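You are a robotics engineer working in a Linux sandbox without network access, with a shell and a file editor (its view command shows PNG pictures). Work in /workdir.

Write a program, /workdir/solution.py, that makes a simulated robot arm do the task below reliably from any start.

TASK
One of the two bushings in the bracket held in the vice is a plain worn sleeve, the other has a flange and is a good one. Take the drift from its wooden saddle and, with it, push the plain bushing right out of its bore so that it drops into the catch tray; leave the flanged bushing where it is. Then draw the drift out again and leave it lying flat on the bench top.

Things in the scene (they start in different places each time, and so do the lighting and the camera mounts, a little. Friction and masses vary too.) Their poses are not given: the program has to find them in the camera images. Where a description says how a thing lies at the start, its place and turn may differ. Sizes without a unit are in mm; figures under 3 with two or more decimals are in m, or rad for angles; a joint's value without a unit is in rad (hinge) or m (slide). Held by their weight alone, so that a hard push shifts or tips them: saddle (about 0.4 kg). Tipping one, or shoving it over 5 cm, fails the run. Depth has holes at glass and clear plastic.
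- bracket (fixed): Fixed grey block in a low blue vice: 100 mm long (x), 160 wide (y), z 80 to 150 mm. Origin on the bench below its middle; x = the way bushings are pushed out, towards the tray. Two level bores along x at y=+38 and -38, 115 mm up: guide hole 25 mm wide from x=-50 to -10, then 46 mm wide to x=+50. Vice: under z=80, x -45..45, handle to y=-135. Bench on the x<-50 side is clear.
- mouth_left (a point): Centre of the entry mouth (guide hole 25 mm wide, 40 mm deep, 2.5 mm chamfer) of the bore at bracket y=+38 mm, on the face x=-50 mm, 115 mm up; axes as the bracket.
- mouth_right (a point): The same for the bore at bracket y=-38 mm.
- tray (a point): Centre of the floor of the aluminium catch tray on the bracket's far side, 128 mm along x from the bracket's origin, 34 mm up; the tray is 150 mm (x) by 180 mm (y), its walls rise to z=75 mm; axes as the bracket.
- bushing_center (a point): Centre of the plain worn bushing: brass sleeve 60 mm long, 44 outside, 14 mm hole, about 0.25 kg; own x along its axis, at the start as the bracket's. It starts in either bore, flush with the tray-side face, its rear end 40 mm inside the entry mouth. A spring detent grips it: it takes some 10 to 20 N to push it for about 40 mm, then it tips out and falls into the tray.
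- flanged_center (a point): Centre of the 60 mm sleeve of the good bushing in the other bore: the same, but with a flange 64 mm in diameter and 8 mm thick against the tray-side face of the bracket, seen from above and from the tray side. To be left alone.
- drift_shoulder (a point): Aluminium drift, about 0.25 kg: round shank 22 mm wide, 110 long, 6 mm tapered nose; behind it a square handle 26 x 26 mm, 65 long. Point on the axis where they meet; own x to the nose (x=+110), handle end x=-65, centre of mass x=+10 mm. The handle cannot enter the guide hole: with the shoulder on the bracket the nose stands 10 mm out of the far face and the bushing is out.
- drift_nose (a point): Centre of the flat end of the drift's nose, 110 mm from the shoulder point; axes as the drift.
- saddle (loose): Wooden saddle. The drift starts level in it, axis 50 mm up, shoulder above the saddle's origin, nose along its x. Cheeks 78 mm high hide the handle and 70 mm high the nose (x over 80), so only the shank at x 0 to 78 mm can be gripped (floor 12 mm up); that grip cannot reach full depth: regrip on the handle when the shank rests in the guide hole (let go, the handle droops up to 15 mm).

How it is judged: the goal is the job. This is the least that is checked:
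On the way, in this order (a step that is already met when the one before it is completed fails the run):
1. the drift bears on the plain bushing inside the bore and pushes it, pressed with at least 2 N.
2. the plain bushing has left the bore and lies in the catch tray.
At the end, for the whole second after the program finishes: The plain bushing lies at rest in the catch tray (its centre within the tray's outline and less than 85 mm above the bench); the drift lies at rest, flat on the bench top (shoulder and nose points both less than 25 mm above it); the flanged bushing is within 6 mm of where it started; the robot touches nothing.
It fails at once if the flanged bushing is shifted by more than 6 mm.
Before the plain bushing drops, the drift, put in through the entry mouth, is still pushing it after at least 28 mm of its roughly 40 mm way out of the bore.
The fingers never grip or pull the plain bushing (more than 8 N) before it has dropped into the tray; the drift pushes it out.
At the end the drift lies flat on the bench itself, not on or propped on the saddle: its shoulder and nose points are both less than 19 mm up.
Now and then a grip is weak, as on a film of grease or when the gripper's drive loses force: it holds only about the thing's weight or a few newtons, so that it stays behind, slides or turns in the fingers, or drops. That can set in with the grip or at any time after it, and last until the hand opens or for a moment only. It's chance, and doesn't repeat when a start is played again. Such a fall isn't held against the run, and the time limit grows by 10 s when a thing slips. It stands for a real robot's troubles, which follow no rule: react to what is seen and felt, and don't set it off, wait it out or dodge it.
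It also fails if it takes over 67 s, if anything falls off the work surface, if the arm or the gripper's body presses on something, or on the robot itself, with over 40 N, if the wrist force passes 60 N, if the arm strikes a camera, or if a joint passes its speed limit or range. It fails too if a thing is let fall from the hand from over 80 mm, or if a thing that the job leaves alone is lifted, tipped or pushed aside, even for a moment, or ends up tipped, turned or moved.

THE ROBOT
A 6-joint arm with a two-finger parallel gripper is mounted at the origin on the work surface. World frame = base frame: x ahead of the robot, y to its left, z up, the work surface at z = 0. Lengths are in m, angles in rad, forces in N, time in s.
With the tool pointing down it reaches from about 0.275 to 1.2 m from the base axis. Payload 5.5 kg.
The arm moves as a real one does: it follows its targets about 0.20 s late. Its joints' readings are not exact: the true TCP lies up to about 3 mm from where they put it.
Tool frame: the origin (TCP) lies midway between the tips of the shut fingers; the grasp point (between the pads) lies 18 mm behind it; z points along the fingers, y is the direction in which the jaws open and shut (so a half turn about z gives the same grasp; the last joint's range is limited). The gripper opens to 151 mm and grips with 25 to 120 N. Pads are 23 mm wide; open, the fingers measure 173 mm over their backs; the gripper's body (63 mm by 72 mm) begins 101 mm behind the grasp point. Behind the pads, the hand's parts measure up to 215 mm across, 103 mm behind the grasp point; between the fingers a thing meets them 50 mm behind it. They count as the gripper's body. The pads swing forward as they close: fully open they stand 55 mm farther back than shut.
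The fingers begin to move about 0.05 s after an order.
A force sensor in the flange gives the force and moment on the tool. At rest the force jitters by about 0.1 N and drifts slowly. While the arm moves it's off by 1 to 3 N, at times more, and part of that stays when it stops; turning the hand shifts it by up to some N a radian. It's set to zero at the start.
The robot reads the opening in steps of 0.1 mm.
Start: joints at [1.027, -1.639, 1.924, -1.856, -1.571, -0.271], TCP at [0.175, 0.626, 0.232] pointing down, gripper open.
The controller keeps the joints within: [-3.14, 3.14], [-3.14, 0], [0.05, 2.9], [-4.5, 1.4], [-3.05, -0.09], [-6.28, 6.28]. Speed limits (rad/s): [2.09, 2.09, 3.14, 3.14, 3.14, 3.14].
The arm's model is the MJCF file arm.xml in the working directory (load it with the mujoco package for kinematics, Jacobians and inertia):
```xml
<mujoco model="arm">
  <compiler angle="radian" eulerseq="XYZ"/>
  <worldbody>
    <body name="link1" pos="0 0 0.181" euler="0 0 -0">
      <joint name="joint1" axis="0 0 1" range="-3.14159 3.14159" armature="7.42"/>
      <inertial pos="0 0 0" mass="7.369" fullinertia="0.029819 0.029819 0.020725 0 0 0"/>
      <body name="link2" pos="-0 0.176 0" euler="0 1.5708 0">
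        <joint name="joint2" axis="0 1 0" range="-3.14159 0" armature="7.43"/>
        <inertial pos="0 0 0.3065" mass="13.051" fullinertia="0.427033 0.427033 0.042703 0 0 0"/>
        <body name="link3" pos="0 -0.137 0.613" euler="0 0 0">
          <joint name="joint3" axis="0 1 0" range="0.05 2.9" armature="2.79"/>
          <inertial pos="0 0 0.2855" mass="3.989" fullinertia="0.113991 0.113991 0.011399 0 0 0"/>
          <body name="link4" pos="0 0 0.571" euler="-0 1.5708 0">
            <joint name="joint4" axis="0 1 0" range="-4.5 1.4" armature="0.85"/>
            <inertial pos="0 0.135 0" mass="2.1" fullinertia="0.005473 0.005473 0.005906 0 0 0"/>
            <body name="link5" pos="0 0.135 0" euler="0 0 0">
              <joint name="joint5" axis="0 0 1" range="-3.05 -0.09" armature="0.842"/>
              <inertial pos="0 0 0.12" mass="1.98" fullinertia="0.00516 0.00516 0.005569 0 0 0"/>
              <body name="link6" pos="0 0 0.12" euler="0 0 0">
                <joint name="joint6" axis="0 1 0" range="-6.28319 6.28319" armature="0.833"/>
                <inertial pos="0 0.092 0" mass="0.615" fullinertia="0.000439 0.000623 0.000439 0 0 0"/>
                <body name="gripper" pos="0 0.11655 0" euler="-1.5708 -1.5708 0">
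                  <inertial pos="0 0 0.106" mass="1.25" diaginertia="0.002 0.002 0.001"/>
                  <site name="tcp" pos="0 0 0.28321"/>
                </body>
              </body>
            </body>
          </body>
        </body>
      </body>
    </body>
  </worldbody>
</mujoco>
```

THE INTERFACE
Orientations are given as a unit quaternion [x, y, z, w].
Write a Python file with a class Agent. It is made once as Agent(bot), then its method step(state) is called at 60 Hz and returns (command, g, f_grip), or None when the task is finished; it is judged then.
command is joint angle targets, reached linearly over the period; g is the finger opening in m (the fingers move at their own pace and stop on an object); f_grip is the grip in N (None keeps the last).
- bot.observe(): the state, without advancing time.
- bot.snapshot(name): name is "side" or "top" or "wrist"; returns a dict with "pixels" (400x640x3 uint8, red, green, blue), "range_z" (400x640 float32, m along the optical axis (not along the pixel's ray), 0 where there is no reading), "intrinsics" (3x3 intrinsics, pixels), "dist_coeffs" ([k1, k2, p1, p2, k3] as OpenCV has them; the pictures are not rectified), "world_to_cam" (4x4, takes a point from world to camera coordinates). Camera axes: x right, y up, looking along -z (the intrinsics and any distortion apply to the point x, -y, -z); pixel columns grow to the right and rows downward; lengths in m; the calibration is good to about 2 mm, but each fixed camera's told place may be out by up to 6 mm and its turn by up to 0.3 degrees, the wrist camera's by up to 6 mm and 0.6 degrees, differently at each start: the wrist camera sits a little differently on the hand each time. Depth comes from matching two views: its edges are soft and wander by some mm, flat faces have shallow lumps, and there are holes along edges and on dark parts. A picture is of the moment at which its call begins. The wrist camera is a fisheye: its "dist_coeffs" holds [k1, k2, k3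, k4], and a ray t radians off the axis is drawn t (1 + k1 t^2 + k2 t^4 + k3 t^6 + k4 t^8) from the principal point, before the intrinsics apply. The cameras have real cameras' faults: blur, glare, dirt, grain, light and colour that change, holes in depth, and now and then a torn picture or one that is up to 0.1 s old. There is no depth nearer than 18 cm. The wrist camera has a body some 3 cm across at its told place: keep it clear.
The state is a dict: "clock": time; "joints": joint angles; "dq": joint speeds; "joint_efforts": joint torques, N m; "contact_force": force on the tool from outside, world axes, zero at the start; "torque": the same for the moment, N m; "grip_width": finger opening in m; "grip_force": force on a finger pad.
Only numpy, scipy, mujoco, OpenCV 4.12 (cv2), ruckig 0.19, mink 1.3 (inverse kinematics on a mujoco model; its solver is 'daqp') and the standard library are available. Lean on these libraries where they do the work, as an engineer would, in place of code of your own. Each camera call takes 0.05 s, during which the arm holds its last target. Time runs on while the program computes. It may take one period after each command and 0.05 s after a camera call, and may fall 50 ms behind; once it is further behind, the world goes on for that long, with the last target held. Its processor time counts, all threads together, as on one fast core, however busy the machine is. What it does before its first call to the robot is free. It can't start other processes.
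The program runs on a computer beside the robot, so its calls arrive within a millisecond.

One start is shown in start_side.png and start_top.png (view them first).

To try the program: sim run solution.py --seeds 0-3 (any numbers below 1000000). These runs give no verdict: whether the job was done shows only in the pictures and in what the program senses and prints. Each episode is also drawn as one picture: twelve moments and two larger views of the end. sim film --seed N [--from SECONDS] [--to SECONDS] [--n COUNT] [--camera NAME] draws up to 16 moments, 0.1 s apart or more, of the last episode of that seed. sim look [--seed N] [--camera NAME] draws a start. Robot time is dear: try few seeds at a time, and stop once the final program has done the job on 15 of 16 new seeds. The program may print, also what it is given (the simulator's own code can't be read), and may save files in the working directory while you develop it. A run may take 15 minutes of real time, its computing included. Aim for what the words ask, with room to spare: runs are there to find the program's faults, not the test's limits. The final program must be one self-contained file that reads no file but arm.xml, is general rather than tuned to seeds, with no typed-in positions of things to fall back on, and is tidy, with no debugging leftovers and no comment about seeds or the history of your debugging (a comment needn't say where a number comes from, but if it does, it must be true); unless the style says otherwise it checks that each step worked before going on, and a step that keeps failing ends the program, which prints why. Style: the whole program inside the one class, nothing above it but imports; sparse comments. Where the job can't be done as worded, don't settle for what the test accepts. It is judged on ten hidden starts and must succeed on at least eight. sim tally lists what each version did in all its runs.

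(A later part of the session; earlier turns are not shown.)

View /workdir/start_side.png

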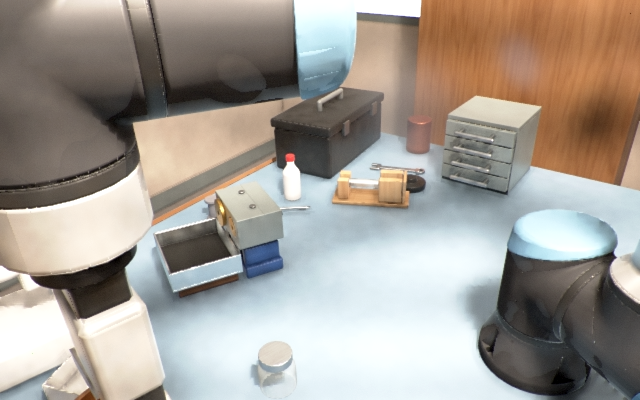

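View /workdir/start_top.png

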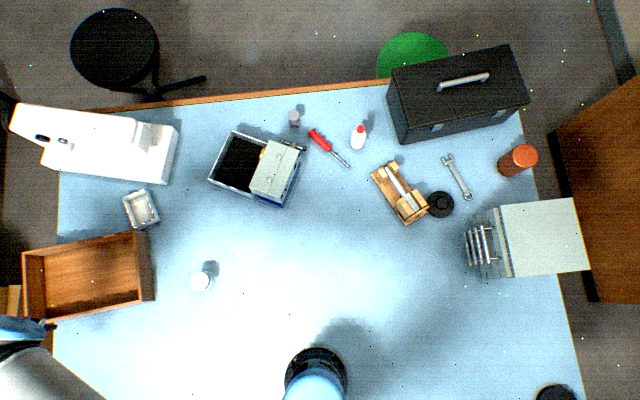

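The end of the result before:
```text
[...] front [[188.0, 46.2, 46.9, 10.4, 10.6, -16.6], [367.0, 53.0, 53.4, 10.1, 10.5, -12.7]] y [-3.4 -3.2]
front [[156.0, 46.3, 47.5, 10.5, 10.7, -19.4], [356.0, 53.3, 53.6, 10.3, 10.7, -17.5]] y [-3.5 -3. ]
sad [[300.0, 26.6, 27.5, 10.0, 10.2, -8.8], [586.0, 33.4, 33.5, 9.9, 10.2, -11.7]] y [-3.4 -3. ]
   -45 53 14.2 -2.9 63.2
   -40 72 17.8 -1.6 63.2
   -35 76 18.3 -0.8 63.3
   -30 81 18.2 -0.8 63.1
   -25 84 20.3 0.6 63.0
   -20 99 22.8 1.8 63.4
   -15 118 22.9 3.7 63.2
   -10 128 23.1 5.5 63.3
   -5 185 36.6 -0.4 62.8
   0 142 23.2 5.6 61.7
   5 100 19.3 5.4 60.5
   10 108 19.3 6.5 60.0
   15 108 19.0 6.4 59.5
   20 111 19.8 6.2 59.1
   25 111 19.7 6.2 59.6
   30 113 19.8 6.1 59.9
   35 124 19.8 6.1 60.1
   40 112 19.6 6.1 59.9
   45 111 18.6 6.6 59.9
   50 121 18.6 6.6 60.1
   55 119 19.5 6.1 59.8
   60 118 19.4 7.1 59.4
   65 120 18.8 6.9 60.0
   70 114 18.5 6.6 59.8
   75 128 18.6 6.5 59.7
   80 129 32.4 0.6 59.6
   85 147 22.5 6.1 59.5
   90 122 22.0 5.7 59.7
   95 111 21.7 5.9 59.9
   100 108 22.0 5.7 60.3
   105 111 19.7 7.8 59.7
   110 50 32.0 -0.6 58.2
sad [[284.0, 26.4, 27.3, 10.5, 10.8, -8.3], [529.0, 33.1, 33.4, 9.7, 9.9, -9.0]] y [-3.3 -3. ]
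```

```bash
cd /workdir; cat > solution.py <<'E'
import cv2
import mink
import mujoco
import numpy as np
import ruckig
from scipy.spatial.transform import Rotation
from scipy.stats import theilslopes


class Agent:
    """Pushes the plain bushing out with the drift, then lays the drift on the bench.

    A pose is [x, y, z, yaw, pitch], its frame x ahead, y left, z up; positive pitch is
    nose down. The hand's pose is at the TCP with the wrist camera ahead, the drift's at
    its shoulder, the bore's at its entry mouth. Methods that take time are generators
    which yield once per control period.
    """

    class Setback(Exception):
        """A step did not work; the job goes on from wherever the drift now is."""

    DT = 1 / 60
    JOINT_SPEED = np.array([2.09, 2.09, 3.14, 3.14, 3.14, 3.14])
    TOOL = np.diag([1.0, -1.0, -1.0])
    TRAVEL_Z, NEAREST = 0.19, 0.29
    WIDE, AJAR, FIRM, LIGHT = 0.1, 0.052, 70.0, 25.0
    NOSE, TAIL, CENTRE = 0.110, -0.065, 0.010
    GRIP_DEPTH, HANDLE_GRIP = 0.010, -0.034
    MAX_SETBACKS = 6

    CELL, MAP_ORIGIN, MAP_SHAPE = 0.004, np.array([0.0, -0.8]), (300, 400)
    # Patches of a thing's height map: x from, to; |y| from, to; height from, to.
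    BRACKET = [(-0.05, 0.05, 0, 0.08, 0.135, 0.165), (0.07, 0.19, 0, 0.075, 0.02, 0.05),
               (-0.09, -0.06, 0, 0.08, -0.02, 0.09), (-0.05, 0.05, 0.085, 0.11, -2, 0.09)]
    SADDLE = [(0, 0.08, 0, 0.01, 0.04, 0.075), (-0.065, 0, 0, 0.03, 0.052, 0.095),
              (0.08, 0.11, 0, 0.025, 0.045, 0.085), (0.01, 0.07, 0.02, 0.05, -2, 0.03)]

    def __init__(self, bot):
        self.bot = bot
        model = mujoco.MjModel.from_xml_path("arm.xml")
        self.planned, self.sensed = mink.Configuration(model), mink.Configuration(model)
        self.task = mink.FrameTask("tcp", "site", position_cost=1.0, orientation_cost=0.5)
        speeds = {f"joint{i + 1}": 0.8 * v for i, v in enumerate(self.JOINT_SPEED)}
        self.limits = [mink.ConfigurationLimit(model), mink.VelocityLimit(model, speeds)]
        self.otg = ruckig.Ruckig(5, self.DT)
        self.path, self.sample = ruckig.InputParameter(5), ruckig.OutputParameter(5)
        self.path.synchronization = ruckig.Synchronization.Phase
        self.path.max_acceleration = [1.5] * 3 + [4.0] * 2
        self.path.max_jerk = [10.0] * 3 + [30.0] * 2
        self.opening, self.squeeze = self.WIDE, self.FIRM
        self.rays, self.mount = {}, None
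        self.tare = np.zeros(3)
        self.held = None
        self.job = self.run()

    def step(self, state):
        self.state = state
        try:
            next(self.job)
        except StopIteration:
            return None
        turn = mink.SO3.from_matrix(self.axes(self.pose) @ self.TOOL)
        self.task.set_target(mink.SE3.from_rotation_and_translation(turn, self.pose[:3]))
        velocity = mink.solve_ik(self.planned, [self.task], self.DT, "daqp", 1e-8, limits=self.limits)
        self.planned.integrate_inplace(velocity, self.DT)
        return self.planned.q, self.opening, self.squeeze

    # The job

    def run(self):
        self.planned.update(self.state["joints"])
        self.command(self.hand())
        try:
            self.survey()
            yield from self.inspect_bracket()
        except self.Setback as why:
            print(f"Giving up: {why}")
            return
        self.pushed_out = False
        for _ in range(self.MAX_SETBACKS):
            try:
                yield from self.work()
                print("Done: the plain bushing is in the tray, the drift flat on the bench.")
                return
            except self.Setback as why:
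                print(f"{self.state['clock']:.1f} s: {why}")
        print("Giving up: too many steps have failed.")

    def work(self):
        if self.held is not None:
            yield from self.lay_down()
        while True:
            drift, cloud = yield from self.locate_drift()
            if self.in_bore(drift):
                yield from self.grip_handle(drift)
                if not self.pushed_out:
                    yield from self.push()
                yield from self.withdraw()
                yield from self.lay_down()
            elif not self.pushed_out:
                yield from self.pick(drift, cloud)
                yield from self.insert()
            elif max(drift[2], self.shift(drift, self.NOSE)[2]) > 0.0165:
                yield from self.pick(drift, cloud)
                yield from self.lay_down()
                raise self.Setback("the drift was not flat on the bench and was laid down anew")
            else:
                yield from self.check_tray()
                return

    def survey(self):
        cloud, _ = self.capture("top")
        cloud[:, 2] -= np.median(cloud[np.abs(cloud[:, 2]) < 0.02, 2])
        heights = self.height_map(cloud)
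        self.bracket = self.match(heights, self.BRACKET, "bracket")
        self.saddle = self.match(heights, self.SADDLE, "saddle")
        self.expected = self.shift(self.saddle, z=0.05)
        self.clutter = cv2.dilate(heights, np.ones((5, 5), np.uint8))
        free = np.abs(cv2.medianBlur(heights, 5)) < 0.008
        self.room = cv2.distanceTransform(free.astype(np.uint8), cv2.DIST_L2, 5) * self.CELL

    def inspect_bracket(self):
        for x, z in ((-0.05, 0.23), (-0.03, 0.21), (-0.06, 0.26)):
            yield from self.move(self.shift(self.bracket, x, 0, z))
            try:
                self.calibrate()
                cloud = self.look()
                self.bracket = self.fit_bracket(cloud)
                self.bore = self.shift(self.bracket, -0.05, -self.flange_offset(cloud), 0.115)
                return
            except self.Setback as why:
                print(f"{self.state['clock']:.1f} s: {why}")
        raise self.Setback("the bracket could not be made out from close by")

    def locate_drift(self):
        """Looks with the empty hand; ends above the drift with its pose and the cloud."""
        self.opening = self.WIDE
        guess = self.expected
        sweep = [self.shift(guess, -0.08), self.shift(self.bore, -0.25), self.shift(self.saddle, -0.1)]
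        view, z = self.shift(guess, -0.05), self.TRAVEL_Z
        for _ in range(7):
            yield from self.travel(self.view_pose(view, z))
            cloud = self.look()
            cloud = cloud[cloud[:, 2] < self.pose[2] - 0.01]
            drift = self.find_drift(cloud, guess)
            if drift is None:
                if not sweep:
                    break
                view, z = sweep.pop(0), 0.3
                continue
            guess, view, z = drift, self.shift(drift, -0.05), self.TRAVEL_Z
            off = np.abs(self.view_pose(view, z) - self.pose)
            if off[:3].max() < 0.035 and off[3] < 0.3:
                self.expected = drift
                return drift, cloud
        raise self.Setback("the drift is nowhere to be seen")

    def pick(self, drift, cloud):
        stations = sorted(np.r_[0.018:0.047:0.002, -0.05:-0.02:0.004], key=lambda x: (x < 0, abs(x)))
        for x in stations:
            grip = self.shift(drift, x, 0, -self.GRIP_DEPTH)
            grip[2], grip[4] = max(grip[2], 0.003), np.clip(grip[4], -0.5, 0.5)
            if self.hand_fits(cloud, grip):
                break
        else:
            raise self.Setback("there is no room for the fingers around the drift")
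        yield from self.grasp(grip, drift)
        yield from self.move(self.view_pose(self.pose, self.TRAVEL_Z), 0.3, blend=0.04)

    def insert(self):
        start = self.shift(self.bore, -self.NOSE - 0.012)
        yield from self.travel(self.view_pose(self.hand_for(start), self.TRAVEL_Z))
        self.check_hold()
        axis = self.axes(self.bore)[:, 0]
        for _ in range(3):
            yield from self.move(self.hand_for(start), 0.25)
            self.check_hold()
            if np.abs(self.hand_for(start) - self.pose)[:3].max() > 0.0005:
                yield from self.move(self.hand_for(start), 0.1)
            self.tare = self.state["contact_force"]
            entered = yield from self.slide(axis, 0.034 - self.depth(), 0.04, 15)
            if entered:
                deepest = min(0.052, self.held[0] + self.NOSE - 0.024)
                yield from self.slide(axis, deepest - self.depth(), 0.025, 35)
                if self.peak > 7 or self.shank_in_line():
                    yield from self.slide(-axis, 0.002, 0.025, 35)
                    yield from self.release()
                    return
            yield from self.slide(-axis, self.depth() + 0.012, 0.05, 35)
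        raise self.Setback("the drift does not go into the guide hole")

    def grip_handle(self, drift):
        yield from self.grasp(self.shift(drift, self.HANDLE_GRIP, 0, -self.GRIP_DEPTH + 0.002), drift)
        level = self.shift(self.bore, self.depth() - self.NOSE)
        yield from self.move(self.hand_for(level), 0.05, limit=40)

    def push(self):
        """The bushing is out once the drift has run free and its shoulder meets the bracket."""
        axis = self.axes(self.bore)[:, 0]
        arrived = yield from self.slide(axis, self.NOSE - 0.005 - self.depth(), 0.03, 40)
        if arrived and -self.force() @ axis < 6:
            self.tare = self.state["contact_force"]
            self.pushed_out = not (yield from self.slide(axis, 0.012, 0.01, 8))
        if not self.pushed_out:
            yield from self.slide(-axis, 0.002, 0.025, 35)
            yield from self.release()
            raise self.Setback("the drift did not go home; it may have slid in the fingers")

    def withdraw(self):
        axis = self.axes(self.bore)[:, 0]
        for _ in range(3):
            if not (yield from self.slide(-axis, self.depth() + 0.018, 0.07, 35)):
                break
            self.check_hold()
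            if self.depth() < -0.008:
                return
        if self.depth() > 0.025:
            yield from self.release()
        raise self.Setback("the drift does not come out of the bore")

    def lay_down(self):
        spot = self.free_spot()
        if np.linalg.norm(spot[:2] - self.pose[:2]) > 0.08:
            yield from self.travel(self.view_pose(spot, self.TRAVEL_Z))
        else:
            yield from self.move(self.view_pose(spot, self.pose[2]), 0.25)
        # A drift that has turned in the fingers lands heavy end first and is dragged flat.
        drag = self.axes(spot)[:, 0] * -np.sign(self.held[0] + self.CENTRE)
        self.tare, self.squeeze = self.state["contact_force"], self.LIGHT
        for _ in range(round(8 / self.DT)):
            z, support = self.hand()[2], self.force()[2]
            if z < 0.001 or (z < 0.022 and support > 5):
                break
            speed = np.interp(self.pose[2], [0.015, 0.04], [0.02, 0.07])
            velocity = np.array([0, 0, -speed * np.clip(1 - support / 10, -0.3, 1)])
            if z > 0.022 and support > 3:
                velocity += 0.03 * drag
            self.command(self.pose + np.r_[velocity * self.DT, 0, 0])
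            yield from self.tick()
        self.command(self.hand())
        if self.pose[2] > 0.06:
            raise self.Setback("the drift could not be brought down to the bench")
        yield from self.release()
        self.expected[[2, 4]] = 0.013, 0

    def check_tray(self):
        for x in (0.02, 0.06):
            yield from self.travel(self.shift(self.bracket, x, 0, 0.22))
            x, y, z = self.local(self.look(), self.bracket).T
            if np.sum((x > 0.064) & (x < 0.193) & (np.abs(y) < 0.08) & (z > 0.06) & (z < 0.105)) > 250:
                return
        self.pushed_out = False
        raise self.Setback("the bushing is not in the tray")

    # The drift in the hand

    def grasp(self, grip, drift):
        self.opening, self.squeeze = self.AJAR, self.FIRM
        grip[3] = self.unwind(grip[3])
        above = self.shift(grip, z=0.05)
        yield from self.move(above, 0.3, blend=0.01)
        yield from self.move(grip, 0.1, limit=15)
        self.tare, self.opening = self.state["contact_force"], 0.0
        for _ in range(round(0.7 / self.DT)):
            self.command(self.pose + np.r_[self.give(self.force()), 0, 0])
            yield
        self.note_hold(drift)

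    def release(self):
        self.expected, self.held = self.carried(), None
        self.opening = self.AJAR
        yield from self.wait(0.45)

    def note_hold(self, drift):
        """Keeps the shoulder's place and the drift's pitch in the hand, which centres it sideways."""
        hand = self.hand()
        x, _, z = self.local(drift[:3], hand)
        self.held = np.array([x, 0, z, 0, drift[4] - hand[4]])

    def check_hold(self):
        cloud = self.look()
        drift, _ = self.fit_drift(cloud[self.local(cloud, self.hand())[:, 0] > 0.016], self.carried())
        if drift is None or abs(drift[4] - self.hand()[4]) > 0.25:
            raise self.Setback("the drift has turned in the fingers")
        self.note_hold(drift)

    def shank_in_line(self):
        x, y, z = self.local(self.look(), self.carried()).T
        top = z[(np.abs(x + self.held[0]) < 0.025) & (np.abs(y) < 0.005) & (np.abs(z - 0.01) < 0.015)]
        return len(top) > 30 and np.percentile(np.abs(top - 0.011), 85) < 0.004

    def carried(self):
        return self.shift(self.hand(), *self.held[:3]) + np.r_[0, 0, 0, self.held[3:]]

    def hand_for(self, drift):
        return self.shift(drift - np.r_[0, 0, 0, self.held[3:]], *-self.held[:3])

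    def depth(self):
        return self.local(self.shift(self.carried(), self.NOSE)[:3], self.bore)[0]

    def in_bore(self, drift):
        x, y, z = self.local(self.shift(drift, self.NOSE)[:3], self.bore)
        return x > 0.005 and np.hypot(y, z) < 0.02

    def hand_fits(self, cloud, grip):
        x, y, z = self.local(cloud, grip).T
        x, y = np.abs(x), np.abs(y)
        fingers = (x < 0.02) & (y > 0.019) & (y < 0.045) & (z > 0.004)
        links = (x < 0.028) & (y < 0.065) & (z > 0.05)
        body = (x < 0.045) & (y < 0.085) & (z > 0.09)
        return np.sum(fingers | links | body) < 15

    def free_spot(self):
        """The hand's pose over the nearest stretch of bare bench on the bracket's entry side."""
        grid = np.mgrid[-0.36:-0.12:0.01, -0.2:0.2:0.01].reshape(2, -1).T
        axes = self.axes(self.bracket)[:2, :2]
        spots = self.bracket[:2] + grid @ axes.T
        along = self.held[0] + np.linspace(self.TAIL, self.NOSE, 10)
        room = self.lookup(self.room, spots[:, None] + along[:, None] * axes[:, 0]).min(1)
        room = np.minimum(room, self.lookup(self.room, spots) - 0.03)
        score = 10 * np.minimum(room, 0.04) - np.linalg.norm(spots - self.pose[:2], axis=1)
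        score[np.linalg.norm(spots, axis=1) < self.NEAREST + 0.05] = -np.inf
        return np.r_[spots[score.argmax()], 0, self.bracket[3], 0]

    # Motion

    def tick(self):
        yield
        if self.held is not None and self.state["grip_width"] < 0.008:
            self.expected, self.held = self.carried(), None
            self.expected[[2, 4]] = 0.013, 0
            raise self.Setback("the drift has slipped out of the fingers")

    def wait(self, seconds):
        for _ in range(round(seconds / self.DT)):
            yield from self.tick()

    def command(self, pose):
        self.pose = np.array(pose)
        self.path.current_position = list(pose)
        self.path.current_velocity = self.path.current_acceleration = [0.0] * 5

    def move(self, goal, speed=0.5, blend=0.0, limit=30):
        """Goes straight to the goal and settles there, or hands over `blend` short of it."""
        self.path.target_position = [*goal[:3], self.unwind(goal[3]), goal[4]]
        self.path.max_velocity = [speed] * 3 + [1.5, 0.5]
        goal = np.array(self.path.target_position)
        late = 0.0
        while late < 1.5:
            if self.otg.update(self.path, self.sample) != ruckig.Result.Working:
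                late += self.DT
            self.sample.pass_to_input(self.path)
            self.pose = np.array(self.sample.new_position)
            yield from self.tick()
            if np.linalg.norm(self.state["contact_force"]) > limit:
                self.command(self.hand())
                self.pose[:3] += 0.0002 * self.state["contact_force"]
                self.command(self.pose)
                yield from self.wait(0.4)
                raise self.Setback("the hand has run into something")
            if np.abs(goal - self.pose)[:3].max() < blend and abs(goal[3] - self.pose[3]) < 0.1:
                return
            if late > 0.35 and np.abs(self.state["dq"]).max() < 0.012:
                break
        if np.linalg.norm(self.hand()[:3] - goal[:3]) > 0.008:
            self.command(self.hand())
            raise self.Setback("the arm does not reach its goal")

    def travel(self, goal):
        if self.pose[2] < self.TRAVEL_Z - 0.045:
            yield from self.move(np.r_[self.pose[:2], self.TRAVEL_Z, self.pose[3:]], 0.3, blend=0.03)
        yield from self.move(goal, 0.5 if self.held is None else 0.35)

    def slide(self, axis, distance, speed, limit):
        """Feeds along the axis, giving way sideways. False if it is resisted beyond the limit."""
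        self.peak, late = 0.0, 0.0
        while late < 0.4:
            force = self.force()
            against = -force @ axis
            self.peak = max(self.peak, against)
            if against > limit:
                lead = (self.pose - self.hand())[:3] @ axis
                self.command(self.pose - np.r_[axis * lead, 0, 0])
                yield from self.wait(0.25)
                return False
            feed = np.clip(distance, 0, speed * self.DT * np.interp(against / limit, [0.6, 1], [1, 0.2]))
            distance -= feed
            late += self.DT * (feed == 0)
            self.command(self.pose + np.r_[axis * feed + self.give(force + against * axis), 0, 0])
            yield from self.tick()
        return True

    def give(self, force):
        size = np.linalg.norm(force)
        return force * max(0, 1 - 3.5 / max(size, 1e-6)) * 0.0003 * self.DT

    def force(self):
        return self.state["contact_force"] - self.tare

    def hand(self):
        self.sensed.update(self.state["joints"])
        tool = self.sensed.get_transform_frame_to_world("tcp", "site").as_matrix()
        x, y, z = tool[:3, 0]
        return np.r_[tool[:3, 3], self.unwind(np.arctan2(y, x)), -np.arcsin(z)]

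    def view_pose(self, pose, z):
        xy = pose[:2] * max(1, self.NEAREST / np.linalg.norm(pose[:2]))
        return np.r_[xy, z, self.unwind(pose[3]), 0]

    # Geometry

    @staticmethod
    def unwind(yaw):
        return (yaw + 2.4) % (2 * np.pi) - 2.4

    @staticmethod
    def axes(pose):
        return Rotation.from_euler("ZY", pose[3:5]).as_matrix()

    def shift(self, pose, x=0.0, y=0.0, z=0.0):
        return np.r_[pose[:3] + self.axes(pose) @ [x, y, z], pose[3:]]

    def local(self, points, pose):
        return (points - pose[:3]) @ self.axes(pose)

    # Vision

    def capture(self, name):
        """World points from the median of three depth pictures, and the camera's told place."""
        shots = [self.bot.snapshot(name) for _ in range(3)]
        a, b, c = (shot["range_z"].ravel() for shot in shots)
        depth = np.maximum(np.minimum(a, b), np.minimum(np.maximum(a, b), c))
        if name not in self.rays:
            rows, columns = np.indices(shots[0]["range_z"].shape, dtype=float)
            pixels = np.stack([columns, rows], -1).reshape(-1, 1, 2)
            undistort = cv2.fisheye.undistortPoints if name == "wrist" else cv2.undistortPoints
            lens = (np.asarray(shots[0][key], float) for key in ("intrinsics", "dist_coeffs"))
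            u, v = undistort(pixels, *lens).reshape(-1, 2).T
            self.rays[name] = np.c_[u, -v, -np.ones_like(u)]
        camera = np.linalg.inv(shots[-1]["world_to_cam"])
        points = self.rays[name][depth > 0] * depth[depth > 0, None]
        self.state = self.bot.observe()
        return points @ camera[:3, :3].T + camera[:3, 3], camera

    def look(self):
        cloud, camera = self.capture("wrist")
        fix = camera @ self.mount @ np.linalg.inv(camera)
        return cloud @ fix[:3, :3].T + fix[:3, 3]

    def calibrate(self):
        """Corrects the wrist camera's mount so that the bench is level and the open pads centred."""
        cloud, camera = self.capture("wrist")
        hand = self.hand()
        bench = cloud[np.linalg.norm(cloud[:, :2] - hand[:2], axis=1) < 0.3][::5]
        plane = np.zeros(3)
        for band in (0.015, 0.004, 0.002):
            design = np.c_[bench[:, :2], np.ones(len(bench))]
            flat = np.abs(bench[:, 2] - design @ plane) < band
            if flat.sum() < 500:
                raise self.Setback("the wrist camera does not show the bench")
            plane = np.linalg.lstsq(design[flat], bench[flat, 2], rcond=None)[0]
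        turn = Rotation.from_rotvec([-plane[1], plane[0], 0]).as_matrix()
        offset = camera[:3, 3] - turn @ camera[:3, 3]
        offset[2] -= np.mean(bench[flat] @ turn[2]) + offset[2]
        x, y, z = self.local(cloud @ turn.T + offset, hand).T
        near = (np.abs(x) < 0.025) & (z > -0.005) & (z < 0.045)
        pads = [near & (np.abs(side * y - self.state["grip_width"] / 2 - 0.003) < 0.015) for side in (1, -1)]
        if min(pad.sum() for pad in pads) < 30:
            raise self.Setback("the wrist camera does not show the finger pads")
        ahead = np.mean([np.percentile(x[pad], 97) for pad in pads]) - 0.011
        aside = (np.percentile(y[pads[0]], 5) + np.percentile(y[pads[1]], 95)) / 2
        fix = np.eye(4)
        fix[:3, :3], fix[:3, 3] = turn, offset - self.axes(hand) @ [ahead, aside, 0]
        self.mount = np.linalg.inv(camera) @ fix @ camera

    def cells(self, xy):
        index = np.rint((xy - self.MAP_ORIGIN) / self.CELL).astype(int)
        return tuple(index[..., k].clip(0, self.MAP_SHAPE[k] - 1) for k in (0, 1))

    def lookup(self, grid, xy):
        return grid[self.cells(xy)]

    def height_map(self, cloud):
        heights = np.full(self.MAP_SHAPE, -1, np.float32)
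        np.maximum.at(heights, self.cells(cloud[:, :2]), cloud[:, 2].astype(np.float32))
        heights[[0, -1]] = heights[:, [0, -1]] = -1
        return np.where(heights > -1, heights, cv2.medianBlur(heights, 3))

    def match(self, heights, patches, name):
        """The pose on the bench at which the height map agrees best with the patches."""
        def scores(places, yaws, n):
            x, y, low, high = np.array([
                (x0 + u * (x1 - x0), side * (y0 + v * (y1 - y0)), low, high)
                for x0, x1, y0, y1, low, high in patches for side in (1, -1)
                for u in (np.arange(2 * n) + 0.5) / (2 * n) for v in (np.arange(n) + 0.5) / n]).T
            rows = []
            for c, s in zip(np.cos(yaws), np.sin(yaws)):
                seen = self.lookup(heights, places[:, None] + np.c_[c * x - s * y, s * x + c * y])
                rows.append(((seen > low) & (seen < high)).mean(1))
            return np.array(rows)

        anchors = (heights > patches[0][4]) & (heights < patches[0][5] + 0.02)
        places = np.argwhere(anchors[::2, ::2]) * 2 * self.CELL + self.MAP_ORIGIN
        if not len(places):
            raise self.Setback(f"the top camera does not show the {name}")
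        yaws = np.radians(np.arange(0, 360, 10))
        score = scores(places, yaws, 2)
        i, j = np.unravel_index(score.argmax(), score.shape)
        places = places[j] + np.mgrid[-7:8, -7:8].reshape(2, -1).T * 0.002
        yaws = yaws[i] + np.radians(np.arange(-12, 13, 1.5))
        score = scores(places, yaws, 6)
        if score.max() < 0.75:
            raise self.Setback(f"the top camera does not show the {name}")
        weight = np.exp(200 * (score - score.max()))
        weight /= weight.sum()
        return np.r_[weight.sum(0) @ places, 0, self.unwind(weight.sum(1) @ yaws), 0]

    def fit_bracket(self, cloud):
        """Refines the bracket's pose from the sides and the entry edge of its top face."""
        pose = self.bracket
        cloud = cloud[np.abs(cloud[:, 2] - 0.15) < 0.005]
        for _ in range(2):
            x, y, _ = self.local(cloud, pose).T
            near = (np.abs(x) < 0.08) & (np.abs(y) < 0.105)
            x, y = x[near], y[near]
            strips = [(u, y[np.abs(x - u) < 0.002]) for u in np.arange(-0.036, 0.037, 0.003)]
            sides = np.array([(u, (s.min() + s.max()) / 2) for u, s in strips
                              if len(s) > 20 and abs(np.ptp(s) - 0.16) < 0.005])
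            strips = [(v, x[np.abs(y - v) < 0.002]) for v in np.arange(-0.066, 0.067, 0.003)]
            entry = np.array([(v, s.min()) for v, s in strips if len(s) > 20])
            if len(sides) < 8 or len(entry) < 20:
                raise self.Setback("the bracket's top face is not clear")
            turn = (theilslopes(sides[:, 1], sides[:, 0])[0] - 2 * theilslopes(entry[:, 1], entry[:, 0])[0]) / 3
            pose = self.shift(pose, np.median(entry[:, 1] + turn * entry[:, 0]) + 0.05,
                              np.median(sides[:, 1] - turn * sides[:, 0]))
            pose[3] += turn
        return pose

    def flange_offset(self, cloud):
        x, y, z = self.local(cloud, self.bracket).T
        proud = (x > 0.053) & (x < 0.06) & (z > 0.132) & (z < 0.152)
        left, right = (np.sum(proud & (np.abs(y - bore) < 0.02)) for bore in (0.038, -0.038))
        if max(left, right) < 30 + 3 * min(left, right):
            raise self.Setback("it is not clear which bushing has the flange")
        return 0.038 if left > right else -0.038

    def find_drift(self, cloud, guess):
        drift, _ = self.fit_drift(cloud, self.shift(self.bore, -0.05, 0, -0.005))
        if drift is not None and self.in_bore(drift):
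            return drift
        drift = self.fit_either_way(cloud, guess)
        if drift is None and (guess := self.search(cloud)) is not None:
            drift = self.fit_either_way(cloud, guess)
        return drift

    def fit_either_way(self, cloud, guess):
        turned = self.shift(guess, self.NOSE + self.TAIL) * [1, 1, 1, 1, -1] + [0, 0, 0, np.pi, 0]
        return min((self.fit_drift(cloud, pose) for pose in (guess, turned)), key=lambda fit: fit[1])[0]

    def search(self, cloud):
        """A rough pose, ends not told apart, of a straight ridge that is new or at the saddle."""
        heights = self.height_map(cloud)
        index = np.argwhere(heights > 0.016)
        places = index * self.CELL + self.MAP_ORIGIN
        new = (heights - self.clutter)[tuple(index.T)] > 0.01
        at_saddle = np.linalg.norm(places - self.saddle[:2], axis=1) < 0.13
        places = places[at_saddle | (new & (self.lookup(self.clutter, places) > -0.5))]
        if not len(places):
            return None
        along, best, pose = np.linspace(-0.08, 0.08, 15), 0.95, None
        for yaw in np.radians(np.arange(0, 180, 5)):
            ahead, left = np.array([np.cos(yaw), np.sin(yaw)]), np.array([-np.sin(yaw), np.cos(yaw)])
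            spine = places[:, None] + along[:, None] * ahead
            top = self.lookup(heights, spine)
            back, front = np.median(top[:, :7], 1), np.median(top[:, 8:], 1)
            middle, slope = (back + front) / 2, (front - back) / (2 * along[11])
            on = np.abs(top - middle[:, None] - slope[:, None] * along) < 0.006
            flanks = np.maximum(*(self.lookup(heights, spine + side * left) for side in (0.021, -0.021)))
            score = (on.mean(1) + 0.5 * (on & (flanks < top - 0.008)).mean(1)) * (middle > 0.016)
            i = score.argmax()
            if score[i] > best:
                best, pose = score[i], np.r_[places[i], middle[i] - 0.012, yaw, -np.arctan(slope[i])]
        return None if pose is None else self.shift(pose, -(self.NOSE + self.TAIL) / 2)

    def fit_drift(self, cloud, pose):
        """Fits the drift's outline to cross-sections near the pose; gives (pose or None, misfit)."""
        x, y, _ = self.local(cloud, pose).T
        cloud = cloud[(np.abs(x - 0.02) < 0.2) & (np.abs(y) < 0.05)]
        for band in (0.013, 0.007, 0.006):
            sections = self.sections(self.local(cloud, pose), band)
            x, y, z, width = sections.T
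            if np.sum(width > 0) < 12:
                return None, np.inf
            shoulders = np.arange(-0.07, 0.07, 0.001)
            along = x - shoulders[:, None]
            outline = np.where(along < 0, 0.026, 0.0205) * ((along > self.TAIL) & (along < self.NOSE))
            misfit = np.minimum(np.abs(outline - width) / 0.005, 2).sum(1)
            best = misfit.argmin()
            on = (width > 0) & (outline[best] > 0)
            if on.sum() < 12:
                return None, np.inf
            # The rounded shank reads lower than its crest.
            axis_z = z - np.where(along[best] < 0, 0.0128, 0.0096)
            turn, aside = theilslopes(y[on], along[best, on], method="joint")[:2]
            rise, above = theilslopes(axis_z[on], along[best, on], method="joint")[:2]
            pose = self.shift(pose, shoulders[best] + 0.0005, aside, above)
            pose[3:] = self.unwind(pose[3] + np.arctan(turn)), pose[4] - np.arctan(rise)
        if np.sum((width > 0) != (outline[best] > 0)) > 6:
            return None, np.inf
        return pose, misfit[best] / on.sum()

    @staticmethod
    def sections(points, band):
        """Rows of x, middle, top and width of the ridge along x; width 0 where it is seen to be absent."""
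        points = points[np.abs(points[:, 1]) < 0.03]
        points = points[np.argsort(points[:, 1])]
        strip = np.rint(points[:, 0] / 0.003)
        rows = []
        for k in np.unique(strip):
            _, y, z = points[strip == k].T
            top = np.abs(z - 0.011) < band
            runs = np.split(np.c_[y, z][top], np.flatnonzero(np.diff(y[top]) > 0.003) + 1)
            runs = [run for run in runs if len(run) > 5 and run[0, 0] < 0.006 and run[-1, 0] > -0.006]
            if runs:
                run = max(runs, key=len)
                if 0.014 < np.ptp(run[:, 0]) < 0.031:
                    rows.append((k * 0.003, run[[0, -1], 0].mean(), np.median(run[:, 1]), np.ptp(run[:, 0])))
            elif len(centre := z[np.abs(y) < 0.006]) > 3 and centre.max() < 0:
                rows.append((k * 0.003, 0, 0, 0))
        return np.reshape(rows, (-1, 4))
E
cat > hook.py <<'E'

import pickle,time,traceback
Base=Agent
np.set_printoptions(precision=4,suppress=True,linewidth=200)
class Agent(Base):
    def __init__(s,bot):
        s.log=[];s.shots=[];s.phase='';s.id=f'{time.time():.3f}'[-9:]
        class B:
            def observe(_):return bot.observe()
            def snapshot(_,n):
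                r=bot.snapshot(n);s.last=r;return r
        super().__init__(B());print('id',s.id)
    def step(s,st):
        try: r=super().step(st)
        except Exception: print(traceback.format_exc());r=None
        s.log.append((st,s.pose.copy(),s.phase,s.tare,s.held))
        if r is None or abs(st['clock']-66)<.009: pickle.dump(dict(log=s.log,shots=s.shots,**{k:getattr(s,k,None) for k in('bracket','bore','saddle','mount','clutter')}),open(f'data/r{s.id}.pk','wb'))
        return s.meddle(st,r) if r is not None else r
    def meddle(s,st,r): return r
    def capture(s,n):
        r=super().capture(n);s.shots.append((s.phase,n,s.last,s.state,r[0].astype('f4'),r[1]));return r
    def note_hold(s,d):
        super().note_hold(d);print('   held',s.held,'w',round(s.state['grip_width'],4))
    def find_drift(s,c,g):
        r=super().find_drift(c,g);print('   found',r,None if r is None else s.local(r[:3],s.bore));return r
    def flange_offset(s,c):
        r=super().flange_offset(c);print('   bracket',s.bracket,'flange',r,'mount',s.mount[:3,3]);return r
    def slide(s,a,d,v,l):
        n=len(s.log);r=yield from super().slide(a,d,v,l);A=s.axes(s.bore);F=np.array([(x[0]['contact_force']-x[3])@A for x in s.log[n:]] or [np.zeros(3)])
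        print(f'   slide {d:.4f} {r} peak {s.peak:.1f} side {abs(F[:,1:]).max(0).round(1)} depth {s.depth():.4f} nose',s.local(s.shift(s.carried(),s.NOSE)[:3],s.bore)[1:]);return r
def wrap(n):
    f=getattr(Base,n)
    def g(s,*a):
        s.phase=n;s.t0=s.state['clock'];print(f"{s.state['clock']:.1f} {n}");return (yield from f(s,*a))
    setattr(Agent,n,g)
for n in 'inspect_bracket locate_drift pick insert grip_handle push withdraw lay_down check_tray'.split(): wrap(n)
E
cat solution.py hook.py > d.py; sim run d.py --seeds 0-1
```

```text
seed 0: stopped at 44.85 s: the program stopped with an error, or used up its computing time (44.85 s, 0.78 s of it while the program computed)
  peaks (forces smoothed over 0.04 s; joint_speed as a share of its limit): {'wrist_N': 20.28, 'joint_speed': 0.64}
  printed:
    Traceback (most recent call last):
      File "/workdir/d.py", line 647, in step
        if r is None or abs(st['clock']-66)<.009: pickle.dump(dict(log=s.log,shots=s.shots,**{k:getattr(s,k,None) for k in('bracket','bore','saddle','mount','clutter')}),open(f'data/r{s.id}.pk','wb'))
                                                  ~~~~~~~~~~~^^^^^^^^^^^^^^^^^^^^^^^^^^^^^^^^^^^^^^^^^^^^^^^^^^^^^^^^^^^^^^^^^^^^^^^^^^^^^^^^^^^^^^^^^^^^^^^^^^^^^^^^^^^^^^^^^^^^^^^^^^^^^^^^^^^^^^^^^^^
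    OSError: [Errno 27] File too large
    id 14220.533
    0.1 inspect_bracket
       bracket [0.5639 0.2068 0.     0.8935 0.    ] flange 0.038 mount [-0.0031  0.0017 -0.0017]
    2.3 locate_drift
       found [ 0.3555 -0.2316  0.0501  0.9555  0.0022] [-0.4224 -0.0743 -0.0649]
    4.2 pick
       held [-0.022   0.      0.0094  0.     -0.0001] w 0.0212
    7.2 s: the drift has slipped out of the fingers
    7.2 locate_drift
       found None None
       found [ 0.3534 -0.2358  0.0506  0.9543  0.0011] [-0.4269 -0.0753 -0.0644]
       found [ 0.3559 -0.2308  0.0499  0.9495  0.002 ] [-0.4214 -0.0742 -0.0651]
    11.2 pick
       held [-0.0218  0.      0.0091  0.     -0.0004] w 0.0164
    14.1 s: the drift has slipped out of the fingers
    14.1 locate_drift
       found None None
       found [ 0.3553 -0.2319  0.0506  0.9475  0.0017] [-0.4226 -0.0743 -0.0644]
       found [ 0.3561 -0.2306  0.05    0.9398  0.0025] [-0.4211 -0.0742 -0.065 ]
    18.0 pick
       held [-0.0199  0.      0.0091  0.     -0.0003] w 0.0164
    21.1 insert
       held [-0.0184  0.      0.0089  0.     -0.0001] w 0.0163
       held [-0.0199  0.      0.0087  0.     -0.0024] w 0.0163
       slide 0.0462 True peak 0.8 side [1.9 1.1] depth 0.0339 nose [ 0.0002 -0.0003]
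       slide 0.0181 True peak 6.4 side [0.8 0.8] depth 0.0516 nose [ 0.0003 -0.0006]
       slide 0.0020 True peak 0.5 side [0.5 0.9] depth 0.0502 nose [ 0.0002 -0.0003]
    28.4 locate_drift
       found [ 0.5283  0.0975  0.1079  0.9122 -0.0919] [-0.0575 -0.0028 -0.0071]
    29.8 grip_handle
       held [ 0.0341  0.      0.0077  0.     -0.0001] w 0.0222
    32.8 push
       slide 0.0530 True peak 6.9 side [2.4 3.9] depth 0.1048 nose [ 0.0001 -0.0002]
       slide 0.0120 False peak 9.2 side [0.6 4.6] depth 0.1091 nose [ 0.     -0.0004]
    35.9 withdraw
       slide 0.1271 True peak 2.1 side [2.  1.8] depth -0.0176 nose [ 0.0002 -0.0003]
       held [0.0326 0.     0.0064 0.     0.0113] w 0.0222
    38.3 lay_down
    41.8 locate_drift
       found [0.4728 0.0273 0.0133 0.8916 0.0179] [-0.147  -0.0035 -0.1017]
    43.3 check_tray
    Done: the plain bushing is in the tray, the drift flat on the bench.
seed 1: ran (32.82 s, 0.37 s of it while the program computed)
  peaks (forces smoothed over 0.04 s; joint_speed as a share of its limit): {'wrist_N': 17.57, 'joint_speed': 0.6}
  printed:
    id 14220.533
    0.1 inspect_bracket
       bracket [0.5439 0.0827 0.     1.4208 0.    ] flange 0.038 mount [ 0.0037  0.0002 -0.0003]
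    2.6 locate_drift
       found [ 0.4427 -0.2662  0.0502  0.3789 -0.0003] [-0.3102  0.086  -0.0648]
    4.4 pick
       held [-0.0222  0.      0.0091  0.      0.0004] w 0.0163
    7.5 insert
       held [-0.0206  0.      0.0093  0.      0.0074] w 0.0162
       held [-0.0222  0.      0.0091  0.      0.0019] w 0.0162
       slide 0.0460 True peak 0.8 side [1.2 0.9] depth 0.0339 nose [ 0.0002 -0.0002]
       slide 0.0181 True peak 6.5 side [1.3 0.7] depth 0.0516 nose [ 0.0001 -0.0002]
       slide 0.0020 True peak 0.5 side [0.9 0.5] depth 0.0502 nose [ 0.0002 -0.0002]
    14.7 locate_drift
       found [ 0.5655 -0.0303  0.1079  1.4145 -0.0908] [-0.0585 -0.0002 -0.0071]
    16.2 grip_handle
       held [ 0.0341  0.      0.0077  0.     -0.0001] w 0.0222
    19.2 push
       slide 0.0539 True peak 7.7 side [1.2 2.8] depth 0.1048 nose [ 0.0001 -0.0001]
       slide 0.0120 False peak 8.1 side [1.3 1. ] depth 0.1086 nose [ 0.0001 -0.0002]
    22.3 withdraw
       slide 0.1266 True peak 1.7 side [1.5 1.7] depth -0.0175 nose [ 0.0002 -0.0002]
       held [0.0356 0.     0.0064 0.     0.0102] w 0.0222
    24.7 lay_down
    28.3 locate_drift
       found [ 0.6162 -0.1152  0.0127  1.4221  0.0197] [-0.1349 -0.063  -0.1023]
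    29.9 check_tray
    Done: the plain bushing is in the tray, the drift flat on the bench.
seed 0 drawn, picture: /workdir/pics/film_13_0.png
seed 1 drawn, picture: /workdir/pics/film_13_1.png
2 run
```

```bash
cd /workdir; rm -f data/r*; sim film --seed 0 --from 5.8 --to 14.4 --n 16 --camera wrist; ulimit -f
```

View /workdir/pics/film_13_1.png

```text
picture: /workdir/pics/part_0_0.png
unlimited
```

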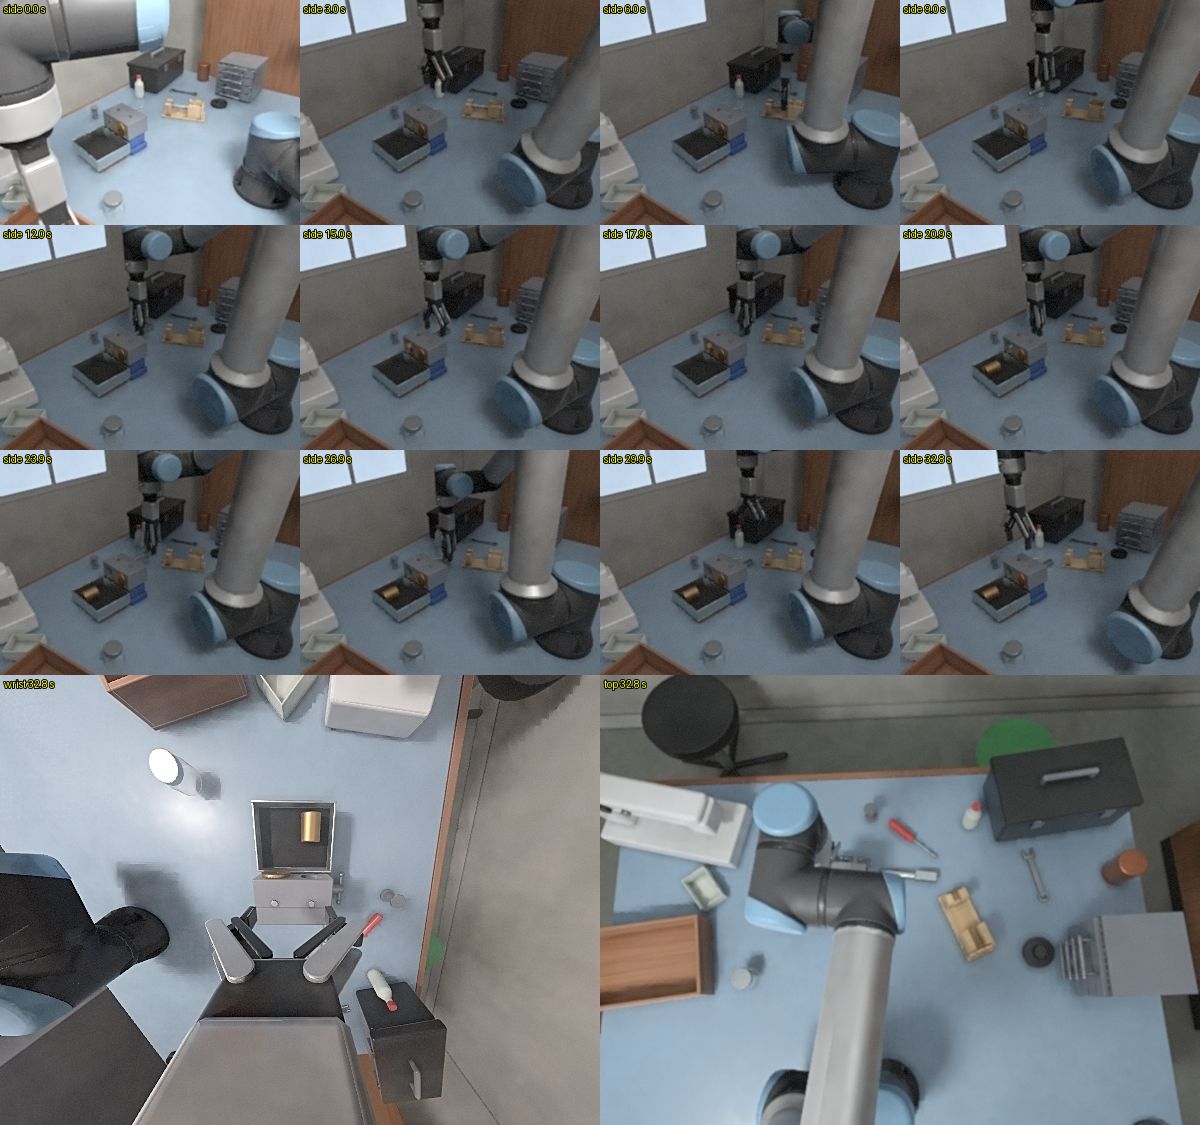

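View /workdir/pics/part_0_0.png

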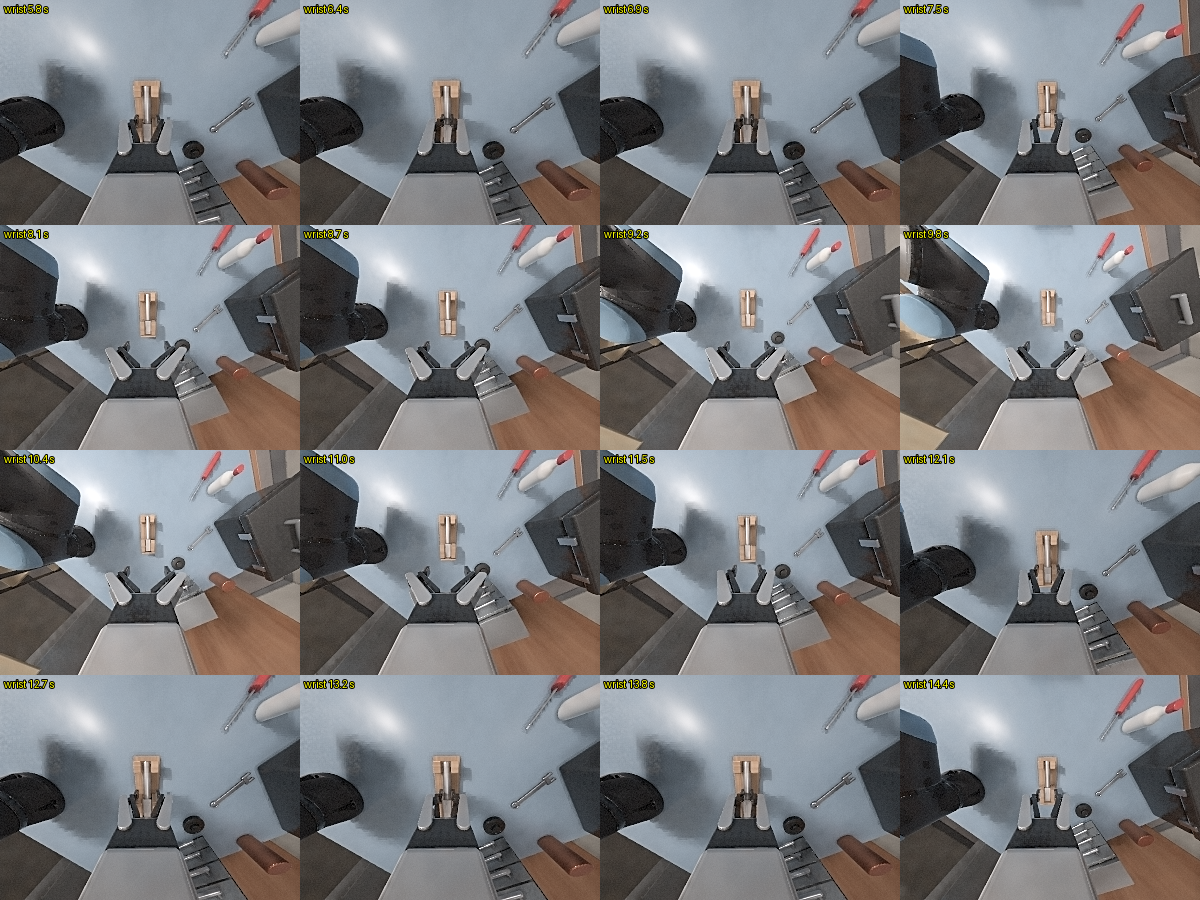

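```bash
cd /workdir; python - <<'E'
s=open('hook.py').read()
s=s.replace("s.id=f'{time.time():.3f}'[-9:]","s.id=os.urandom(2).hex()").replace("import pickle,","import os,pickle,")
s=s.replace("s.shots.append((s.phase,n,s.last,s.state,r[0].astype('f4'),r[1]))","s.shots.append((s.phase,n,cv2.imencode('.jpg',s.last['pixels'][...,::-1])[1],s.state,(r[0][(r[0][:,2]>-.02)&(abs(r[0])<3).all(1)]*1e4).astype('i2'),r[1]))")
open('hook.py','w').write(s)
E
cat solution.py hook.py > d.py; sim run d.py --seeds 2-5; ls -la data/r*
```

```text
seed 2: ran (32.47 s, 0.33 s of it while the program computed)
  peaks (forces smoothed over 0.04 s; joint_speed as a share of its limit): {'wrist_N': 17.98, 'joint_speed': 0.6}
  printed:
    id 3cf8
    0.1 inspect_bracket
       bracket [0.4898 0.1671 0.     0.9351 0.    ] flange 0.038 mount [-0.0002  0.0022  0.0028]
    2.5 locate_drift
       found [ 0.5142 -0.3913  0.0499  0.3477  0.001 ] [-0.3848 -0.3131 -0.0651]
    4.5 pick
       held [-0.0221  0.      0.0091  0.      0.0004] w 0.0163
    7.6 insert
       held [-0.0206  0.      0.0095  0.      0.0019] w 0.0162
       held [-0.0191  0.      0.0095  0.      0.0005] w 0.0162
       slide 0.0460 True peak 0.7 side [0.8 0.7] depth 0.0338 nose [ 0.0002 -0.0003]
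       slide 0.0182 True peak 7.4 side [0.7 0.7] depth 0.0516 nose [ 0.0003 -0.0005]
       slide 0.0020 True peak 0.5 side [0.4 0.8] depth 0.0502 nose [ 0.0002 -0.0003]
    15.0 locate_drift
       found [ 0.4568  0.0541  0.1081  0.9505 -0.0924] [-0.0605 -0.0025 -0.0069]
    16.5 grip_handle
       held [ 0.0341  0.      0.0077  0.     -0.0001] w 0.0222
    19.5 push
       slide 0.0559 True peak 7.4 side [1.7 2.3] depth 0.1048 nose [ 0.0001 -0.0002]
       slide 0.0120 False peak 9.3 side [1.2 4.8] depth 0.1085 nose [ 0.     -0.0003]
    22.7 withdraw
       slide 0.1265 True peak 2.0 side [2.1 2.2] depth -0.0176 nose [ 0.0002 -0.0003]
       held [0.0356 0.     0.0069 0.     0.0063] w 0.0221
    25.0 lay_down
    28.0 locate_drift
       found [ 0.3984 -0.0252  0.0134  0.9241  0.0192] [-0.1589 -0.0026 -0.1016]
    29.5 check_tray
    Done: the plain bushing is in the tray, the drift flat on the bench.
seed 3: ran (32.63 s, 0.35 s of it while the program computed)
  peaks (forces smoothed over 0.04 s; joint_speed as a share of its limit): {'wrist_N': 18.28, 'joint_speed': 0.58}
  printed:
    id b8a2
    0.1 inspect_bracket
       bracket [0.6359 0.0626 0.     1.2082 0.    ] flange 0.038 mount [-0.0006 -0.0022 -0.0019]
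    2.7 locate_drift
       found [ 0.4787 -0.3016  0.0504 -0.0217 -0.0004] [-0.3463  0.0557 -0.0646]
    4.5 pick
       held [-0.0223  0.      0.0091  0.      0.0007] w 0.0162
    7.6 insert
       held [-0.0208  0.      0.0088  0.     -0.0014] w 0.0162
       held [-0.0223  0.      0.0088  0.     -0.0029] w 0.0162
       slide 0.0460 True peak 0.9 side [0.9 0.9] depth 0.0339 nose [ 0.0003 -0.0003]
       slide 0.0181 True peak 7.0 side [1.  0.7] depth 0.0515 nose [ 0.0002 -0.0004]
       slide 0.0020 True peak 0.2 side [0.8 0.5] depth 0.0502 nose [ 0.0003 -0.0003]
    14.9 locate_drift
       found [ 0.6357 -0.0523  0.1083  1.2253 -0.0933] [-0.0575 -0.0026 -0.0067]
    16.4 grip_handle
       held [ 0.034   0.      0.0077  0.     -0.0001] w 0.0221
    19.4 push
       slide 0.0529 True peak 7.7 side [1.5 2.3] depth 0.1048 nose [ 0.     -0.0001]
       slide 0.0120 False peak 9.8 side [1.  1.7] depth 0.1089 nose [-0.     -0.0002]
    22.6 withdraw
       slide 0.1269 True peak 2.1 side [1.7 1.8] depth -0.0175 nose [ 0.0002 -0.0003]
       held [0.0355 0.     0.0065 0.     0.0063] w 0.0221
    24.9 lay_down
    28.1 locate_drift
       found [ 0.5823 -0.1373  0.0131  1.2062  0.0185] [-0.156   0.0172 -0.1019]
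    29.7 check_tray
    Done: the plain bushing is in the tray, the drift flat on the bench.
seed 4: ran (31.87 s, 0.29 s of it while the program computed)
  peaks (forces smoothed over 0.04 s; joint_speed as a share of its limit): {'wrist_N': 18.65, 'joint_speed': 0.58}
  printed:
    id dc42
    0.1 inspect_bracket
       bracket [0.6178 0.1037 0.     0.9319 0.    ] flange 0.038 mount [-0.0005 -0.0048  0.0048]
    2.6 locate_drift
       found [ 0.64   -0.195   0.0501  0.8703 -0.0009] [-0.1765 -0.1579 -0.0649]
    4.2 pick
       held [-0.0221  0.      0.0091  0.      0.0002] w 0.0163
    7.3 insert
       held [-0.0206  0.      0.0093  0.      0.0034] w 0.0162
       held [-0.0221  0.      0.0091  0.      0.0017] w 0.0162
       slide 0.0461 True peak 1.0 side [1.  0.9] depth 0.0339 nose [ 0.0002 -0.0002]
       slide 0.0181 True peak 6.6 side [0.6 1.3] depth 0.0516 nose [ 0.0002 -0.0004]
       slide 0.0020 True peak 0.4 side [0.5 0.9] depth 0.0502 nose [ 0.0002 -0.0002]
    14.1 locate_drift
       found [ 0.586  -0.0066  0.1085  0.9518 -0.0899] [-0.0575 -0.0022 -0.0065]
    15.6 grip_handle
       held [ 0.034   0.      0.0077  0.     -0.0001] w 0.0221
    18.6 push
       slide 0.0529 True peak 7.0 side [1.4 1.8] depth 0.1048 nose [-0. -0.]
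       slide 0.0120 False peak 8.7 side [1.3 4.2] depth 0.1092 nose [-0.0001 -0.0002]
    21.6 withdraw
       slide 0.1272 True peak 2.7 side [1.8 2.3] depth -0.0176 nose [ 0.0002 -0.0002]
       held [0.0335 0.     0.0068 0.     0.005 ] w 0.0221
    24.0 lay_down
    27.5 locate_drift
       found [ 0.5272 -0.0869  0.0133  0.9272  0.0166] [-0.157  -0.0029 -0.1017]
    29.0 check_tray
    Done: the plain bushing is in the tray, the drift flat on the bench.
seed 5: ran (41.58 s, 0.73 s of it while the program computed)
  peaks (forces smoothed over 0.04 s; joint_speed as a share of its limit): {'wrist_N': 23.19, 'joint_speed': 0.59}
  printed:
    id 096e
    0.1 inspect_bracket
       bracket [0.5648 0.1429 0.     1.0455 0.    ] flange -0.038 mount [-0.0013 -0.0065  0.0017]
    2.5 locate_drift
       found [ 0.5477 -0.2848  0.0501  0.1478 -0.0001] [-0.3287 -0.2376 -0.0649]
    4.3 pick
       held [-0.0183  0.      0.0091  0.      0.0006] w 0.0175
    7.2 s: the drift has slipped out of the fingers
    7.2 locate_drift
       found None None
       found None None
       found [ 0.5382 -0.2908  0.0508  0.1734  0.0048] [-0.3386 -0.2325 -0.0642]
       found [ 0.5479 -0.2852  0.0501  0.128  -0.0006] [-0.3289 -0.2381 -0.0649]
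    13.3 pick
       held [-0.0184  0.      0.0091  0.      0.0008] w 0.0163
    16.4 insert
       held [-0.0199  0.      0.0091  0.      0.0033] w 0.0162
       held [-0.0184  0.      0.0091  0.      0.0025] w 0.0162
       slide 0.0460 True peak 1.2 side [1.2 0.9] depth 0.0337 nose [ 0.0002 -0.0002]
       slide 0.0183 True peak 6.0 side [0.7 1. ] depth 0.0517 nose [ 0.0002 -0.0004]
       slide 0.0020 True peak 0.0 side [0.4 0.6] depth 0.0502 nose [ 0.0002 -0.0002]
    23.7 locate_drift
       found [ 0.4776  0.0658  0.1083  1.0404 -0.091 ] [-0.0605 -0.0012 -0.0067]
    25.2 grip_handle
       held [ 0.0341  0.      0.0078  0.     -0.0001] w 0.0222
    28.2 push
       slide 0.0559 True peak 6.2 side [1.1 2.5] depth 0.1048 nose [ 0.0001 -0.0001]
       slide 0.0120 False peak 8.9 side [1.  2.7] depth 0.1078 nose [ 0.     -0.0003]
    31.3 withdraw
       slide 0.1258 True peak 1.9 side [1.6 1.6] depth -0.0176 nose [ 0.0002 -0.0002]
       held [0.0356 0.     0.0068 0.     0.007 ] w 0.0222
    33.6 lay_down
    37.2 locate_drift
       found [ 0.4281 -0.017   0.0135  1.0395  0.0186] [-0.157   0.0001 -0.1015]
    38.7 check_tray
    Done: the plain bushing is in the tray, the drift flat on the bench.
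seed 2 drawn, picture: /workdir/pics/film_17_2.png
seed 3 drawn, picture: /workdir/pics/film_17_3.png
seed 4 drawn, picture: /workdir/pics/film_17_4.png
seed 5 drawn, picture: /workdir/pics/film_17_5.png
4 run
-rw-r--r-- 1 agent agent 17055101 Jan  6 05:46 data/r096e.pk
-rw-r--r-- 1 agent agent 12440118 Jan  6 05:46 data/r3cf8.pk
-rw-r--r-- 1 agent agent 11785521 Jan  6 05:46 data/rb8a2.pk
-rw-r--r-- 1 agent agent 12593087 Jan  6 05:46 data/rdc42.pk
```

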